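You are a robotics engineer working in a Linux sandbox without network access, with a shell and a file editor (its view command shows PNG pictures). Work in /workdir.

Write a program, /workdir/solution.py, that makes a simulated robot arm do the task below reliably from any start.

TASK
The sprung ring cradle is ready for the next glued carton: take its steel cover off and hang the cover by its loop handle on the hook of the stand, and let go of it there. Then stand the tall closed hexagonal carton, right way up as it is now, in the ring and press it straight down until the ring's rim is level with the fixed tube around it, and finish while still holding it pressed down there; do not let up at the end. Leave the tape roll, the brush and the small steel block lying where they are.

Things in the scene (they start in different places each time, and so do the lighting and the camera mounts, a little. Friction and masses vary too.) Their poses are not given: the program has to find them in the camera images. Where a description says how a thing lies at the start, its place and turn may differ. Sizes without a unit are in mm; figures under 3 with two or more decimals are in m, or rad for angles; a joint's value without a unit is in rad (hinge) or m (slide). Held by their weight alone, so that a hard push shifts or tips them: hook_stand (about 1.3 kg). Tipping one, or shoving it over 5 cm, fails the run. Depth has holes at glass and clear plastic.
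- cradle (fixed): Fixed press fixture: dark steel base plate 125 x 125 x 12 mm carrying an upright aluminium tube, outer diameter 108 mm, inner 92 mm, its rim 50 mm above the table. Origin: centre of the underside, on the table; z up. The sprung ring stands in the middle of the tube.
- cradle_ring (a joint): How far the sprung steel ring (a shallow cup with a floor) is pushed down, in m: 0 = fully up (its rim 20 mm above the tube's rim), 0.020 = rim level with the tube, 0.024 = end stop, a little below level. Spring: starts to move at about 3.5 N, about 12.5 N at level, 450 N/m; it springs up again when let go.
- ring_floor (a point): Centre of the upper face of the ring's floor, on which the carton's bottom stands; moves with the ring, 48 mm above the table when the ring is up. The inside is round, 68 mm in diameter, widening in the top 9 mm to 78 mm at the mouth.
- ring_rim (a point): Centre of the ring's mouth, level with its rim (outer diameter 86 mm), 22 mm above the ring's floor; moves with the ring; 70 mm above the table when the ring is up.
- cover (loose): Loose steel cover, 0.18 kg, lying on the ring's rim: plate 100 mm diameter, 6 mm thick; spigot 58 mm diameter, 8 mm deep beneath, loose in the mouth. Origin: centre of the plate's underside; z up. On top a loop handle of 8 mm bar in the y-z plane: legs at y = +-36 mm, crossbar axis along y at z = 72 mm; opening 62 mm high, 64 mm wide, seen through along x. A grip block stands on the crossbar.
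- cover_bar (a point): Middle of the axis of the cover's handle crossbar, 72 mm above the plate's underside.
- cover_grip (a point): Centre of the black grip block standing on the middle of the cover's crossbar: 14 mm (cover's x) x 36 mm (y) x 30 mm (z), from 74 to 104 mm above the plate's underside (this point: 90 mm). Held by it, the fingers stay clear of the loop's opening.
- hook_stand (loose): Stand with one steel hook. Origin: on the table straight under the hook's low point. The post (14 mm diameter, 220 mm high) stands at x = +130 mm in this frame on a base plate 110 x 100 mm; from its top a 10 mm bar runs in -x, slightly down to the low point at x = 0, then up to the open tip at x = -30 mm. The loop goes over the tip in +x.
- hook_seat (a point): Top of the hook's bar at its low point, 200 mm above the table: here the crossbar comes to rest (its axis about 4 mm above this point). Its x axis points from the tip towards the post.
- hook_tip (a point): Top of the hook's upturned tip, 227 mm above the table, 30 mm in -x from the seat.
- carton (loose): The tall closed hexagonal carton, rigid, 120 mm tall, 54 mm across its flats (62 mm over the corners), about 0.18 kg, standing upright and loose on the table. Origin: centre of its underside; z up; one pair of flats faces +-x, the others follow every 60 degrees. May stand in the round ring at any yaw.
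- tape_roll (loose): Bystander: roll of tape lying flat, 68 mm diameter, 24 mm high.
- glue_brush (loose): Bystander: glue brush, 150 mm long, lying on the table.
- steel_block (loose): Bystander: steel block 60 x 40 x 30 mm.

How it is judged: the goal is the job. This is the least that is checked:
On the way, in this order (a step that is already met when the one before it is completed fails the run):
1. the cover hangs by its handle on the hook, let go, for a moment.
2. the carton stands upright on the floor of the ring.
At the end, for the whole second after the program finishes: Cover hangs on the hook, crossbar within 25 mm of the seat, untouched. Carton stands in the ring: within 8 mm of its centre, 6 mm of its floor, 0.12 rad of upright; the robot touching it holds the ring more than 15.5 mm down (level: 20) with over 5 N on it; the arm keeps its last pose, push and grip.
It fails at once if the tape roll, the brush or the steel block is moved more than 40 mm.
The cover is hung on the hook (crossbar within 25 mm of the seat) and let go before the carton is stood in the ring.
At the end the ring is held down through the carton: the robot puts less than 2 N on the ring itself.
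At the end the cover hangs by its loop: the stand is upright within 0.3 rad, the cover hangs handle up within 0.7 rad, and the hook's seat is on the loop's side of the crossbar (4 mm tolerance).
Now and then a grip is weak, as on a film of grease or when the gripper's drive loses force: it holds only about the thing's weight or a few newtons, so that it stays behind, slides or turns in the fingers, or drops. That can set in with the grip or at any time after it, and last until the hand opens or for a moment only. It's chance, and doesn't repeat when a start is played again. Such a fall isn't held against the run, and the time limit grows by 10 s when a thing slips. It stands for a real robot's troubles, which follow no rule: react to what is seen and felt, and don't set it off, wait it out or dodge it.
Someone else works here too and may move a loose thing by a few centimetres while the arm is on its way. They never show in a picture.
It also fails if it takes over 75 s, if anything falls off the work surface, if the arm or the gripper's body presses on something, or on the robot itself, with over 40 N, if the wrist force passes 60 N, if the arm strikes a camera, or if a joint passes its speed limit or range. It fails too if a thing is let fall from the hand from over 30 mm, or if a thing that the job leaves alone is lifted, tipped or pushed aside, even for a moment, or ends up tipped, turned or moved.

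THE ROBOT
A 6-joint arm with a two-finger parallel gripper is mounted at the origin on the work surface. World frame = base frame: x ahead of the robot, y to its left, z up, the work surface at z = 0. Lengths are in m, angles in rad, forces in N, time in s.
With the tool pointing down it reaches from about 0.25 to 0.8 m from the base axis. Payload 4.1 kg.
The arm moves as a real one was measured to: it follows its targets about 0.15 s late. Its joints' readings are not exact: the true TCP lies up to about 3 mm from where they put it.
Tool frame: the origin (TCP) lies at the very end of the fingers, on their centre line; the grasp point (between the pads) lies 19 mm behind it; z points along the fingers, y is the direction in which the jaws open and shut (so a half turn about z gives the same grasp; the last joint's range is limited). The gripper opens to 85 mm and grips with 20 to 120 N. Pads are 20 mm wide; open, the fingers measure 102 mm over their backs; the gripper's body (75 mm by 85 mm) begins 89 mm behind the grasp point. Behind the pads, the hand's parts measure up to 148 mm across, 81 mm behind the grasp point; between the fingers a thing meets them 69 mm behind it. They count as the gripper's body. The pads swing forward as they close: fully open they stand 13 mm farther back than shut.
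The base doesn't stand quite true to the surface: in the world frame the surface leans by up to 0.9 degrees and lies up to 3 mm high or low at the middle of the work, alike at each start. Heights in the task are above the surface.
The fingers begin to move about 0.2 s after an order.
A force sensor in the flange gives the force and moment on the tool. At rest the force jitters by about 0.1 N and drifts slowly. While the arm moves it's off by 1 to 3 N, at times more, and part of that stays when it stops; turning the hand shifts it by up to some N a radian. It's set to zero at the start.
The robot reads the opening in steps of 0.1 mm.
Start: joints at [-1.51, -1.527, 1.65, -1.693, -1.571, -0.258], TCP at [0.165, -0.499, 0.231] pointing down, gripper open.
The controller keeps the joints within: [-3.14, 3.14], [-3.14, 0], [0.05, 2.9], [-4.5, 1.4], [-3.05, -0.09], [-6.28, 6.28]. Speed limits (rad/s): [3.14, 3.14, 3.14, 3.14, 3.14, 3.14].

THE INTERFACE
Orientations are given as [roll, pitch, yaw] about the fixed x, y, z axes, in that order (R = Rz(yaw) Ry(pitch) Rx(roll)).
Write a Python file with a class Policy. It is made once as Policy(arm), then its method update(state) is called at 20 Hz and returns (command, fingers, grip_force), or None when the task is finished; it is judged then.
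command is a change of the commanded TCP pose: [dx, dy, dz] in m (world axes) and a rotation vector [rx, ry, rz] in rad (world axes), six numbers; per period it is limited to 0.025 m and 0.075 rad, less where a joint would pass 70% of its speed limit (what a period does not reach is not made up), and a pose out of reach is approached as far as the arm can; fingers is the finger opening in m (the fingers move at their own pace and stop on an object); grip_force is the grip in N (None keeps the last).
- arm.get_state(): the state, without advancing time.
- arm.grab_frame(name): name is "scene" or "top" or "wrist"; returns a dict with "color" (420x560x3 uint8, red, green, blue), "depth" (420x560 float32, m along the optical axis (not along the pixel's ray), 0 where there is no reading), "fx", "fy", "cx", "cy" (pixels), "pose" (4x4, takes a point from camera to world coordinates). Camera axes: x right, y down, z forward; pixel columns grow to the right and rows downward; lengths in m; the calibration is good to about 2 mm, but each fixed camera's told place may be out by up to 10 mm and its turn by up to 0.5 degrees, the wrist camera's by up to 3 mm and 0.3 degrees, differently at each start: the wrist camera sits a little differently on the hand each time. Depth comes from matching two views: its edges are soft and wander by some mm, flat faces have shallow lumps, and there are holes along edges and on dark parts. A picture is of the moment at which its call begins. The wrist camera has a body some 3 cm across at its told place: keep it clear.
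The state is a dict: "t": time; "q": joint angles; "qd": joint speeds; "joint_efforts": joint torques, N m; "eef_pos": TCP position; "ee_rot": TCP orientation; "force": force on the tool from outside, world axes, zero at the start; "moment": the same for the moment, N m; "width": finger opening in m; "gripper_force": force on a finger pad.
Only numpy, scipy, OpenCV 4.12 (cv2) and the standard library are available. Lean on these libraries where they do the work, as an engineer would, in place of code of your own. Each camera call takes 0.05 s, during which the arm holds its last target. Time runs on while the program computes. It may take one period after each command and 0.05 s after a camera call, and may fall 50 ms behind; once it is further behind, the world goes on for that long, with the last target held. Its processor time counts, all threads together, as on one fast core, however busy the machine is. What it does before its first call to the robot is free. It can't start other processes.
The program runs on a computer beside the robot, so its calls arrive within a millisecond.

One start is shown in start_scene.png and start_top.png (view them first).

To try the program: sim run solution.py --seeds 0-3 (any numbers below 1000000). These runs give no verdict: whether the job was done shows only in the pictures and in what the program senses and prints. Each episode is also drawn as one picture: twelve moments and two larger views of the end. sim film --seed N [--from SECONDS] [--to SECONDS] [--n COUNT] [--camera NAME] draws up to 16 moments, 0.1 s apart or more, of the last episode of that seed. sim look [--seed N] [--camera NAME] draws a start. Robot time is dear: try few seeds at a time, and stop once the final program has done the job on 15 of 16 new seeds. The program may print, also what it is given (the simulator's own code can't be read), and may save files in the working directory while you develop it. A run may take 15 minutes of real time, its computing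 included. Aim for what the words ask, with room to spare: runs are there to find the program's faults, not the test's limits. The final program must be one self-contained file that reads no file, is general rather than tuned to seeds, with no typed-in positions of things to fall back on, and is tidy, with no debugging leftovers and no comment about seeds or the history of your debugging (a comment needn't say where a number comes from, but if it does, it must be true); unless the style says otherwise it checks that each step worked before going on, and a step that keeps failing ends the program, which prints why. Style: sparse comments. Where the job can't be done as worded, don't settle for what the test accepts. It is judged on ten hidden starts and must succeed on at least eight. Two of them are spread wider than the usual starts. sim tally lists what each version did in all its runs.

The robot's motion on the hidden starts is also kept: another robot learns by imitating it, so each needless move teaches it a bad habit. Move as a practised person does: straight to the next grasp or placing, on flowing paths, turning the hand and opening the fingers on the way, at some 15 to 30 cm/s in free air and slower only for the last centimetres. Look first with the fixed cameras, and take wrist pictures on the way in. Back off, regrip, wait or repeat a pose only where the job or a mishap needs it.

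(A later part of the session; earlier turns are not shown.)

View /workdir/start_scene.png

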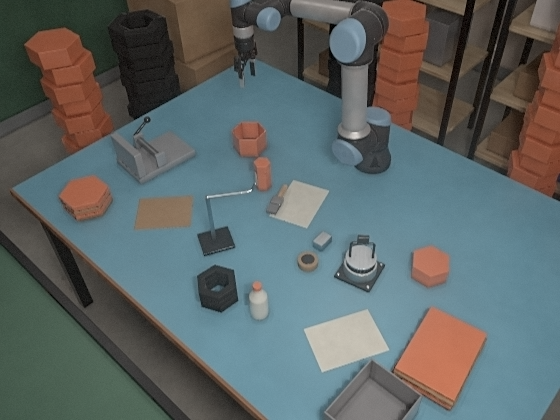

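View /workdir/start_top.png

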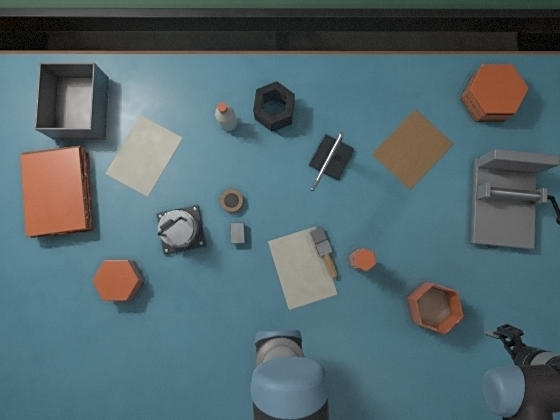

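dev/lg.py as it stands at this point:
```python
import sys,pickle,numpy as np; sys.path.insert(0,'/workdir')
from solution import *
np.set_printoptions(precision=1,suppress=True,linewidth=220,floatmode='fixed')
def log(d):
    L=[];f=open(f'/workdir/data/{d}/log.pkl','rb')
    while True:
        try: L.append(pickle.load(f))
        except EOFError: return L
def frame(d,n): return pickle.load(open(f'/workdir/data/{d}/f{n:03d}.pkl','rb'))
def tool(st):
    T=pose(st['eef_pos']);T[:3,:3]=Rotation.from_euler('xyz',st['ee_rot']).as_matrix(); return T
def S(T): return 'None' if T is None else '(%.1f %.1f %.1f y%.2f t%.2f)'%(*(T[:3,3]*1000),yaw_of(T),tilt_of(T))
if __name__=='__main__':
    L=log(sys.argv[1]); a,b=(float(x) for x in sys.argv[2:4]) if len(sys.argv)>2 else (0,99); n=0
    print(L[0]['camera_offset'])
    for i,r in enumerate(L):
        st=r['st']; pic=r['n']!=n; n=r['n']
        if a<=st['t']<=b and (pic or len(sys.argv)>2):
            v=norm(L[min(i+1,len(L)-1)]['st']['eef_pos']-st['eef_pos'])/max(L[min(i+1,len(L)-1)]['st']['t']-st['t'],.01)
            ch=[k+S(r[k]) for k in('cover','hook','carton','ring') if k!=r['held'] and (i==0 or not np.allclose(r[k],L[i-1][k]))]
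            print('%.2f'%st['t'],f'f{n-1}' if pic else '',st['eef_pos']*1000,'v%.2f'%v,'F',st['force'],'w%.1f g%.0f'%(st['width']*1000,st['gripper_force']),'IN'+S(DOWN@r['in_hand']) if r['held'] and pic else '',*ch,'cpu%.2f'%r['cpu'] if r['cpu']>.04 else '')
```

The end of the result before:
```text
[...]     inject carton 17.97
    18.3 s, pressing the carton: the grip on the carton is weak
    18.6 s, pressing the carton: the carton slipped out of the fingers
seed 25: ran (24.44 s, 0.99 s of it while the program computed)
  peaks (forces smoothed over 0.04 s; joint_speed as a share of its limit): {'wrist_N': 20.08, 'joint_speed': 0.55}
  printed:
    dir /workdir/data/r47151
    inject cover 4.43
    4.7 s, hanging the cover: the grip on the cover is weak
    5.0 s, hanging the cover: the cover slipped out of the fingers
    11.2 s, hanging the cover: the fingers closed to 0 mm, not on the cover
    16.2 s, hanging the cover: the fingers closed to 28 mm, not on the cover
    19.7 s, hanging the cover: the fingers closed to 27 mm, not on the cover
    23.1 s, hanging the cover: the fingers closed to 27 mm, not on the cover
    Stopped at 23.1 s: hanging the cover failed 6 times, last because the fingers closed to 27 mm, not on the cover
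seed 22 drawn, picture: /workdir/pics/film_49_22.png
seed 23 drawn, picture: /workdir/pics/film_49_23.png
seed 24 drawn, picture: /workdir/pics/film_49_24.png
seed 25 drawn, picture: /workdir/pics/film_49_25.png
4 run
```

```bash
cd /workdir; python3 dev/lg.py r53646 | tail -22 | cut -c1-200;python3 dev/lg.py r53646 10.4 11; python3 dev/lg.py r47151 | tail -n +12 | cut -c1-200; sim film --seed 22 --from 4.4 --to 10.7 --n 12 --camera wrist;  sim film --seed 25 --from 4.4 --to 16.5 --n 16 --camera wrist
```

View /workdir/pics/film_49_24.png

```text
2.08 f8 [ 449.4 -236.9  222.1] v0.12 F [ 1.4 -1.1 -0.2] w70.0 g0  cover(459.1 -229.9 68.6 y0.06 t0.02) 
2.28 f9 [ 458.7 -229.9  203.5] v0.13 F [ 2.4 -0.7  0.9] w70.0 g0  cover(459.9 -229.1 68.4 y0.06 t0.01) 
2.48 f10 [ 459.5 -229.6  178.6] v0.11 F [ 1.3 -0.5  1.2] w70.0 g0  cover(459.4 -228.8 68.6 y0.06 t0.02) 
3.63 f11 [ 459.2 -228.7  158.9] v0.13 F [ 2.1 -0.9 -3.3] w32.6 g63 IN(-0.1 0.0 -79.3 y-0.00 t0.01) 
3.93 f12 [ 457.7 -222.5  194.3] v0.16 F [ 2.6 -2.5 -1.5] w32.6 g63 IN(0.9 0.0 -79.6 y-0.00 t0.00) 
4.23 f13 [ 444.7 -166.8  216.9] v0.28 F [ 1.4 -2.4 -2.0] w32.6 g63 IN(1.0 0.0 -79.5 y-0.00 t0.01) hook(510.7 -6.7 -4.4 y0.01 t0.00) ring(460.9 -229.7 -1.5 y-0.00 t0.00) 
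4.53 f14 [427.2 -85.3 231.9] v0.26 F [ 2.0  0.7 -1.5] w32.6 g63 IN(0.8 0.0 -79.5 y-0.00 t0.00) hook(512.1 -5.6 -3.6 y0.02 t0.00) 
4.73 f15 [419.1 -42.9 239.7] v0.15 F [ 0.9 -0.6 -1.9] w32.6 g63 IN(0.6 0.0 -79.5 y-0.00 t0.00) hook(512.4 -4.6 -3.3 y0.01 t0.00) 
4.93 f16 [423.3 -18.7 245.2] v0.11 F [ 0.6  0.3 -0.4] w38.6 g0 IN(44.3 0.0 -53.1 y-0.00 t0.13) hook(512.7 -4.2 -3.4 y0.01 t0.00) 
5.13 f17 [435.3 -10.0 244.3] v0.06 F [ 2.9 -0.4  0.4] w25.2 g0  cover(479.9 -9.2 191.5 y0.02 t0.12) hook(513.0 -4.1 -3.4 y0.01 t0.00) 
5.93 f18 [426.2  -8.5 233.4] v0.00 F [ 2.2 -0.8  0.7] w81.0 g0  
7.58 f19 [449.7  -9.5 270.9] v0.00 F [ 1.1 -0.7  0.1] w85.0 g0  cpu0.27
8.00 f20 [449.9  -9.5 270.0] v0.00 F [ 1.0 -0.3  0.4] w85.0 g0  cover(346.1 71.2 39.8 y1.62 t1.98) 
8.35 f21 [445.5   0.3 265.7] v0.14 F [ 2.8 -2.6  0.1] w85.0 g0  cover(348.4 72.7 41.5 y1.61 t2.00) 
8.65 f22 [428.0  40.6 246.9] v0.19 F [ 2.2 -0.3  0.9] w85.0 g0  cover(349.3 72.6 41.0 y1.58 t1.99) 
8.95 f23 [408.8  84.7 222.8] v0.19 F [ 2.8 -1.9  0.9] w85.0 g0  cover(349.1 73.1 41.8 y1.60 t2.00) 
9.25 f24 [390.4 125.8 192.7] v0.19 F [ 1.5 -0.2  1.2] w85.0 g0  cover(350.7 73.1 41.6 y1.60 t1.99) 
9.55 f25 [373.7 165.0 156.7] v0.20 F [ 0.1 -0.7  1.4] w85.0 g0  cover(351.8 73.7 42.2 y1.60 t2.00) 
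9.75 f26 [362.7 190.1 129.1] v0.20 F [-1.3 -1.5  2.2] w85.0 g0  cover(352.4 73.6 42.2 y1.60 t1.99) 
9.95 f27 [353.6 205.5 100.4] v0.13 F [-0.8 -0.2  1.1] w85.0 g0  cover(352.3 74.1 42.2 y1.59 t1.99) 
10.15 f28 [350.7 201.8  76.3] v0.13 F [0.9 1.2 1.0] w85.0 g0  cover(352.3 74.2 42.3 y1.59 t1.99) 
10.35 f29 [351.1 188.5  54.7] v0.14 F [-1.2 -0.4  0.9] w85.0 g0  cover(353.0 74.4 42.2 y1.59 t1.99) 
0.000815132370846669
10.45  [351.3 180.9  43.3] v0.11 F [-0.7  0.4  0.5] w85.0 g0  
10.50  [351.6 177.8  38.6] v0.12 F [0.2 0.9 1.3] w85.0 g0  
10.55  [351.8 174.4  33.6] v0.11 F [-0.8 -0.0  0.7] w85.0 g0  
10.60  [351.9 171.2  28.9] v0.10 F [-0.7 -0.4  0.6] w85.0 g0  
10.65  [352.0 168.3  24.6] v0.08 F [-0.5 -0.0  0.9] w85.0 g0  
10.70  [352.6 165.8  21.3] v0.06 F [-7.0  7.0 39.9] w85.0 g20  
10.75  [354.4 163.8  20.0] v0.00 F [-12.4   9.1  71.9] w85.0 g36  
3.83 f11 [ 426.3 -245.7  192.1] v0.15 F [ 0.8 -2.1 -2.1] w32.4 g62 IN(1.1 0.0 -79.8 y-0.00 t0.01) 
4.13 f12 [ 412.0 -190.9  209.6] v0.27 F [ 0.6 -2.7 -0.7] w32.4 g62 IN(0.7 0.0 -79.8 y-0.00 t0.01) ring(428.7 -250.1 1.2 y-0.00 t0.00) 
4.43 f13 [ 391.7 -113.7  217.1] v0.28 F [ 0.4 -0.9 -0.8] w32.4 g62 IN(0.6 0.0 -79.8 y-0.00 t0.01) 
4.73 f15 [371.1 -35.6 223.2] v0.24 F [-0.2 -0.9  0.8] w37.6 g0 IN(1.8 0.0 -99.4 y-0.00 t0.01) cpu0.05
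5.73 f16 [351.6  34.9 224.3] v0.00 F [ 0.4 -0.3  0.7] w81.0 g0  cpu0.25
6.12 f17 [351.6  34.9 224.3] v0.00 F [ 0.3 -0.4  0.3] w85.0 g0  
7.47 f18 [339.2 -22.8 270.1] v0.00 F [-0.0  0.3  0.3] w85.0 g0  cpu0.24
7.84 f19 [339.0 -23.6 270.0] v0.00 F [0.3 0.3 0.2] w85.0 g0  cover(292.2 -6.0 44.7 y-1.75 t1.95) 
8.19 f20 [335.5 -30.5 261.3] v0.13 F [0.8 0.9 1.3] w85.0 g0  cover(295.5 -6.9 45.1 y-1.77 t1.98) 
8.49 f21 [322.0 -55.3 228.2] v0.16 F [0.1 1.2 0.2] w85.0 g0  cover(296.2 -7.8 44.3 y-1.76 t1.97) 
8.79 f22 [308.5 -83.0 193.1] v0.17 F [0.2 0.6 1.0] w85.0 g0  cover(295.1 -8.2 44.7 y-1.75 t1.98) 
9.09 f23 [ 294.0 -112.5  156.3] v0.17 F [ 1.6  0.3 -0.2] w85.0 g0  cover(295.2 -8.4 44.2 y-1.75 t1.97) 
9.29 f24 [ 283.8 -131.9  130.7] v0.17 F [0.2 0.8 0.7] w85.0 g0  cover(295.6 -8.4 43.5 y-1.75 t1.97) 
9.49 f25 [ 276.5 -141.9  103.3] v0.14 F [0.4 0.7 1.1] w85.0 g0  cover(295.4 -8.5 43.2 y-1.76 t1.97) 
9.69 f26 [ 275.9 -134.3   78.8] v0.14 F [ 0.1 -0.2  1.4] w85.0 g0  cover(296.0 -8.6 43.2 y-1.76 t1.97) 
9.89 f27 [ 277.4 -120.5   56.9] v0.14 F [0.1 0.4 0.9] w85.0 g0  cover(296.2 -8.6 43.1 y-1.75 t1.97) 
12.89 f28 [ 276.9 -123.4   61.3] v0.05 F [0.7 0.6 0.9] w85.0 g0  cpu0.28
13.28 f29 [ 275.9 -131.3   73.4] v0.00 F [ 0.6  0.9 -0.1] w85.0 g0  cover(286.4 -3.6 42.9 y-1.96 t1.97) 
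13.62 f30 [ 273.8 -142.6   76.2] v0.15 F [ 1.1  2.1 -0.2] w85.0 g0  cover(286.1 -3.8 42.9 y-1.95 t1.97) 
13.93 f31 [ 266.5 -188.0   86.4] v0.12 F [0.1 0.0 0.3] w85.0 g0  cover(285.1 -3.3 43.5 y-1.95 t1.98) 
14.22 f32 [ 258.0 -204.8   93.7] v0.11 F [ 1.9 -0.6  0.0] w85.0 g0  cover(285.1 -3.2 43.2 y-1.95 t1.97) 
14.43 f33 [ 246.4 -181.8   98.9] v0.20 F [ 0.4 -0.6  1.6] w85.0 g0  cover(286.5 -3.5 43.1 y-1.95 t1.97) 
14.62 f34 [ 237.7 -148.2   96.7] v0.15 F [1.0 0.3 0.5] w85.0 g0  cover(285.7 -3.1 42.9 y-1.96 t1.97) 
14.82 f35 [ 238.1 -126.2   81.8] v0.14 F [0.3 0.1 0.2] w85.0 g0  cover(286.0 -3.1 42.7 y-1.96 t1.97) 
15.03 f36 [ 242.5 -111.3   60.9] v0.14 F [1.5 0.2 0.2] w85.0 g0  cover(286.3 -3.1 43.0 y-1.95 t1.97) 
15.22 f37 [248.2 -97.9  39.6] v0.12 F [ 0.3 -0.2  0.8] w85.0 g0  cover(286.4 -3.2 42.8 y-1.96 t1.97) 
17.68 f38 [ 242.3 -111.3   61.2] v0.04 F [ 1.2  0.6 -0.2] w85.0 g0  cpu0.26
18.07 f39 [ 239.6 -118.1   72.0] v0.00 F [1.0 0.6 0.2] w85.0 g0  cover(285.8 -3.1 42.8 y-1.95 t1.97) 
18.43 f40 [ 242.1 -112.4   62.5] v0.12 F [ 0.5 -0.7  1.2] w85.0 g0  cover(285.7 -2.9 42.7 y-1.95 t1.97) 
18.62 f41 [ 247.2 -100.1   43.1] v0.12 F [0.2 0.2 0.7] w85.0 g0  cover(286.4 -3.3 42.8 y-1.96 t1.97) 
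21.18 f42 [ 242.7 -110.9   60.4] v0.05 F [ 0.6  0.0 -0.0] w85.0 g0  cpu0.22
21.54 f43 [ 239.9 -117.3   70.8] v0.00 F [1.0 0.4 0.0] w85.0 g0  cover(285.6 -3.2 42.9 y-1.95 t1.97) 
21.89 f44 [ 242.4 -111.6   61.3] v0.12 F [ 0.1 -0.2  1.7] w85.0 g0  cover(285.5 -3.0 42.9 y-1.96 t1.97) 
22.09 f45 [247.2 -99.2  41.8] v0.12 F [0.7 0.2 0.2] w85.0 g0  cover(286.3 -3.4 42.8 y-1.97 t1.97) 
picture: /workdir/pics/part_0_22.png
picture: /workdir/pics/part_1_25.png
```

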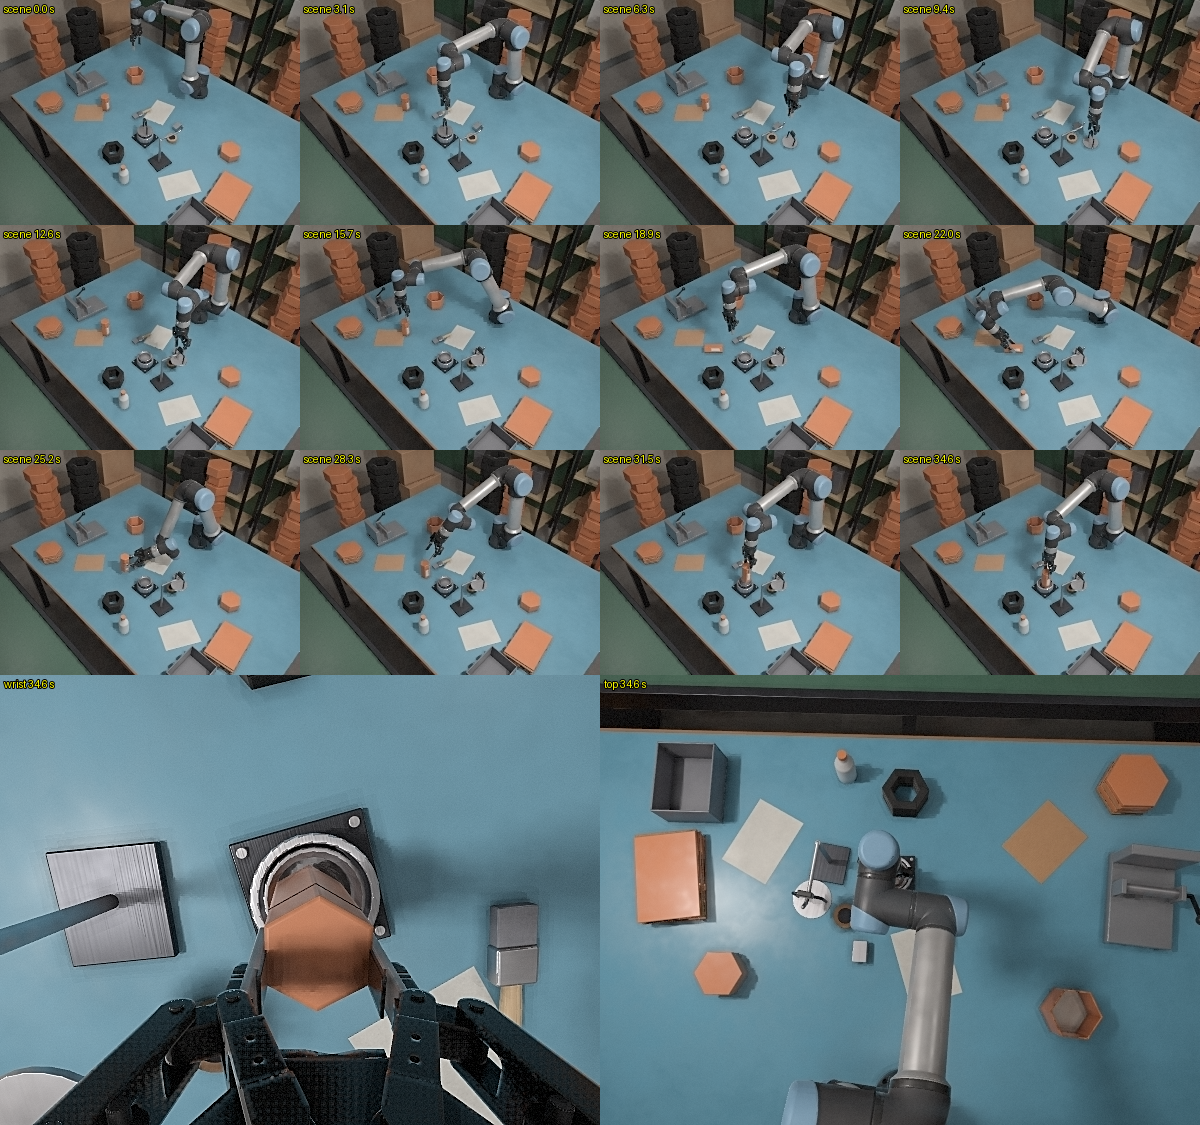

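View /workdir/pics/part_0_22.png

View /workdir/pics/part_1_25.png

```bash
cd /workdir; python3 dev/lg.py r47151 10 11.3;python3 dev/lg.py r47151 15.2 16.3
```

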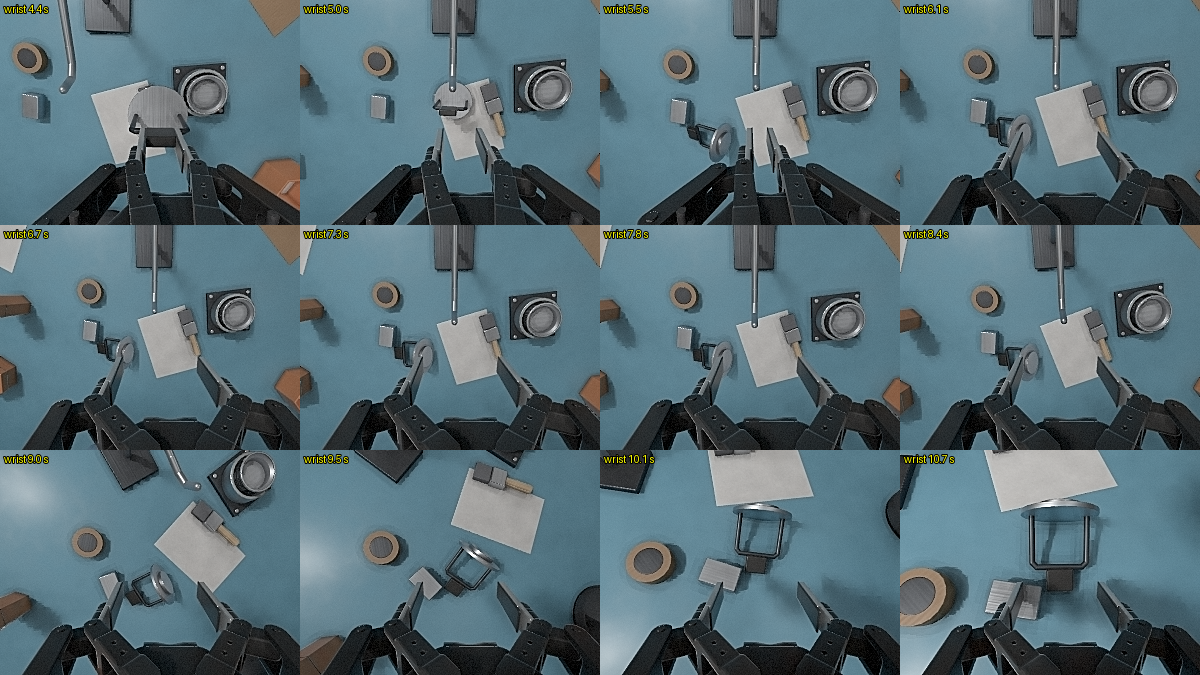

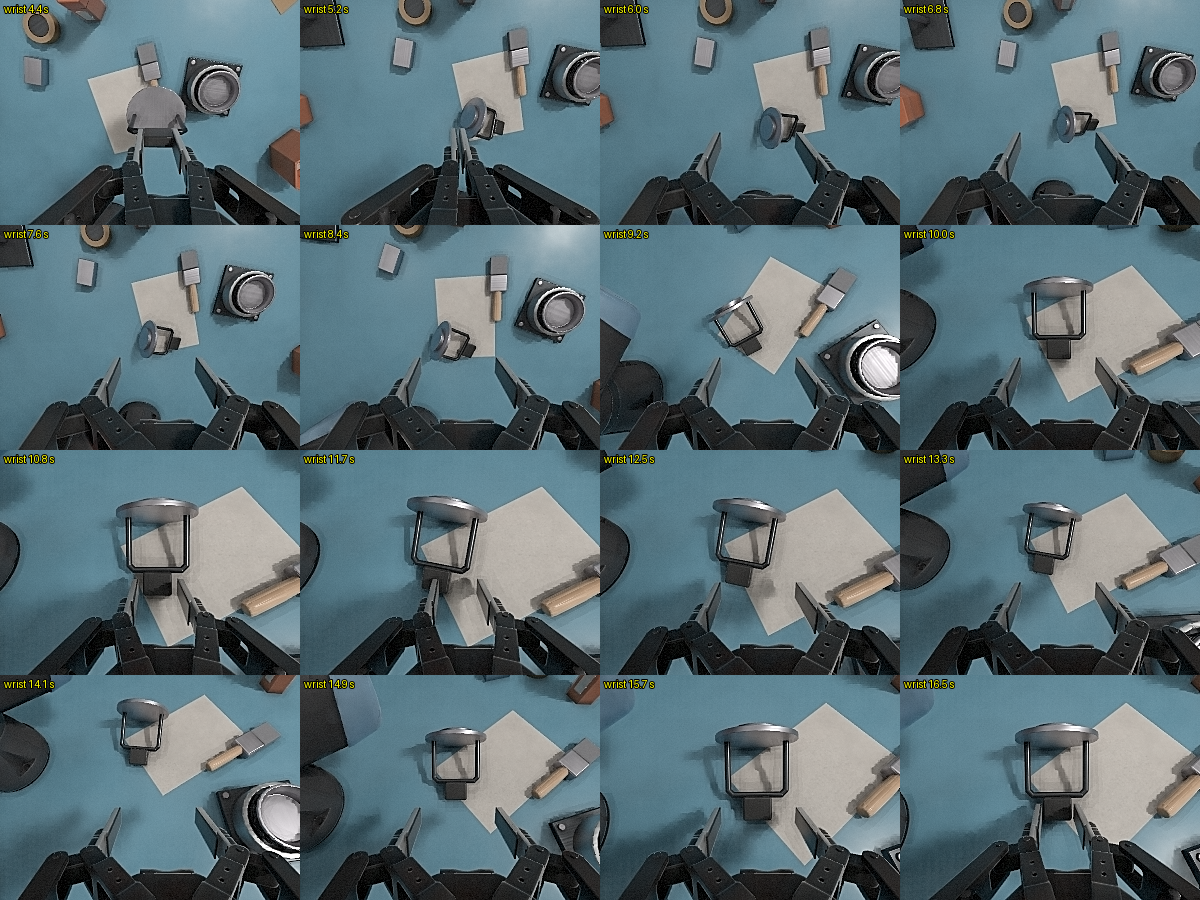

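```text
0.0033498156164199176
10.04  [ 278.9 -109.6   40.9] v0.12 F [0.4 0.3 0.7] w85.0 g0  
10.09  [ 279.6 -106.4   36.0] v0.11 F [0.5 0.2 0.9] w85.0 g0  
10.14  [ 280.2 -103.3   31.4] v0.10 F [ 1.1  0.9 -0.1] w85.0 g0  
10.19  [ 280.7 -100.6   27.3] v0.09 F [ 1.4  0.3 -0.3] w85.0 g0  
10.24  [281.2 -98.2  23.8] v0.07 F [0.3 0.3 0.0] w85.0 g0  
10.29  [281.5 -96.2  20.8] v0.06 F [0.6 0.8 0.4] w85.0 g0  
10.34  [281.8 -94.5  18.4] v0.05 F [0.9 1.0 0.2] w85.0 g0  
10.39  [282.0 -93.2  16.5] v0.03 F [0.4 0.0 0.1] w85.0 g0  
10.44  [282.2 -92.3  15.2] v0.02 F [0.6 0.7 0.4] w85.0 g0  
10.49  [282.3 -91.8  14.4] v0.01 F [0.3 0.5 0.4] w85.0 g0  
10.54  [282.3 -91.5  14.0] v0.01 F [0.4 0.1 0.3] w85.0 g0  
10.59  [282.4 -91.4  13.8] v0.00 F [0.5 0.4 0.2] w79.0 g0  
10.64  [282.4 -91.3  13.6] v0.00 F [0.3 0.4 0.3] w71.7 g0  
10.69  [282.4 -91.3  13.6] v0.00 F [0.3 0.4 0.7] w64.1 g0  
10.74  [282.4 -91.3  13.6] v0.00 F [0.4 0.6 0.5] w56.6 g0  
10.79  [282.4 -91.3  13.5] v0.00 F [0.5 0.2 0.3] w49.1 g0  
10.84  [282.4 -91.3  13.5] v0.00 F [0.3 0.4 0.3] w41.7 g0  
10.89  [282.4 -91.3  13.5] v0.00 F [1.4 0.0 0.6] w34.1 g0  
10.94  [282.4 -91.3  13.5] v0.00 F [ 1.3 -0.0  2.0] w26.6 g1  
10.99  [282.5 -91.3  13.6] v0.00 F [ 2.2 -0.1  7.9] w19.3 g9  
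11.04  [282.7 -91.3  13.8] v0.01 F [ 2.4 -0.1 15.7] w12.1 g27  
11.09  [283.0 -91.4  14.0] v0.00 F [ 3.7 -0.9 22.3] w5.0 g47  
11.14  [282.8 -91.4  14.0] v0.01 F [-2.1  3.5 20.4] w0.4 g9  
11.19  [282.6 -91.1  13.9] v0.00 F [ 1.1  2.5 15.1] w0.0 g7  
11.24  [282.7 -91.1  13.9] v0.00 F [ 1.6  1.3 13.8] w0.0 g6  
11.29  [282.7 -91.1  13.9] v0.00 F [ 1.5  2.5 13.9] w0.0 g6  
0.0033498156164199176
15.22 f37 [248.2 -97.9  39.6] v0.12 F [ 0.3 -0.2  0.8] w85.0 g0  cover(286.4 -3.2 42.8 y-1.96 t1.97) 
15.32  [250.9 -91.6  30.1] v0.08 F [0.3 0.4 0.2] w85.0 g0  
15.38  [251.9 -89.5  26.6] v0.08 F [ 0.3 -0.2  1.0] w85.0 g0  
15.43  [252.7 -87.4  23.3] v0.07 F [ 0.8 -0.3  0.7] w85.0 g0  
15.47  [253.5 -85.5  20.4] v0.06 F [1.3 0.1 0.9] w85.0 g0  
15.53  [254.1 -84.0  18.0] v0.05 F [ 1.1 -0.2  0.6] w85.0 g0  
15.57  [254.5 -82.8  16.1] v0.03 F [ 0.5 -0.3  0.5] w85.0 g0  
15.62  [254.8 -81.9  14.7] v0.02 F [0.8 0.4 0.3] w85.0 g0  
15.68  [255.1 -81.4  14.0] v0.01 F [1.0 0.4 0.6] w85.0 g0  
15.72  [255.2 -81.1  13.5] v0.01 F [0.7 0.1 0.8] w85.0 g0  
15.78  [255.2 -81.0  13.3] v0.00 F [0.7 0.2 0.8] w79.0 g0  
15.82  [255.3 -80.9  13.2] v0.00 F [0.9 0.0 0.7] w71.7 g0  
15.88  [255.3 -80.9  13.1] v0.00 F [0.2 0.3 0.6] w64.1 g0  
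15.93  [255.3 -80.9  13.1] v0.00 F [0.5 0.6 0.6] w56.6 g0  
15.97  [255.3 -80.9  13.0] v0.00 F [0.7 0.3 0.5] w49.1 g0  
16.02  [255.3 -80.9  13.0] v0.00 F [0.7 0.4 0.6] w41.7 g0  
16.07  [255.3 -80.9  13.0] v0.01 F [ 0.1 -0.5  4.4] w34.2 g10  
16.12  [255.5 -81.1  13.2] v0.00 F [-1.7 -0.8 17.4] w28.2 g60  
16.18  [255.5 -81.2  13.3] v0.00 F [-0.9 -0.8 15.0] w27.6 g59  
16.23  [255.5 -81.1  13.3] v0.00 F [-0.7 -0.5 14.6] w27.5 g59  
16.27  [255.5 -81.2  13.3] v0.00 F [-0.9 -0.6 14.5] w27.4 g59
```

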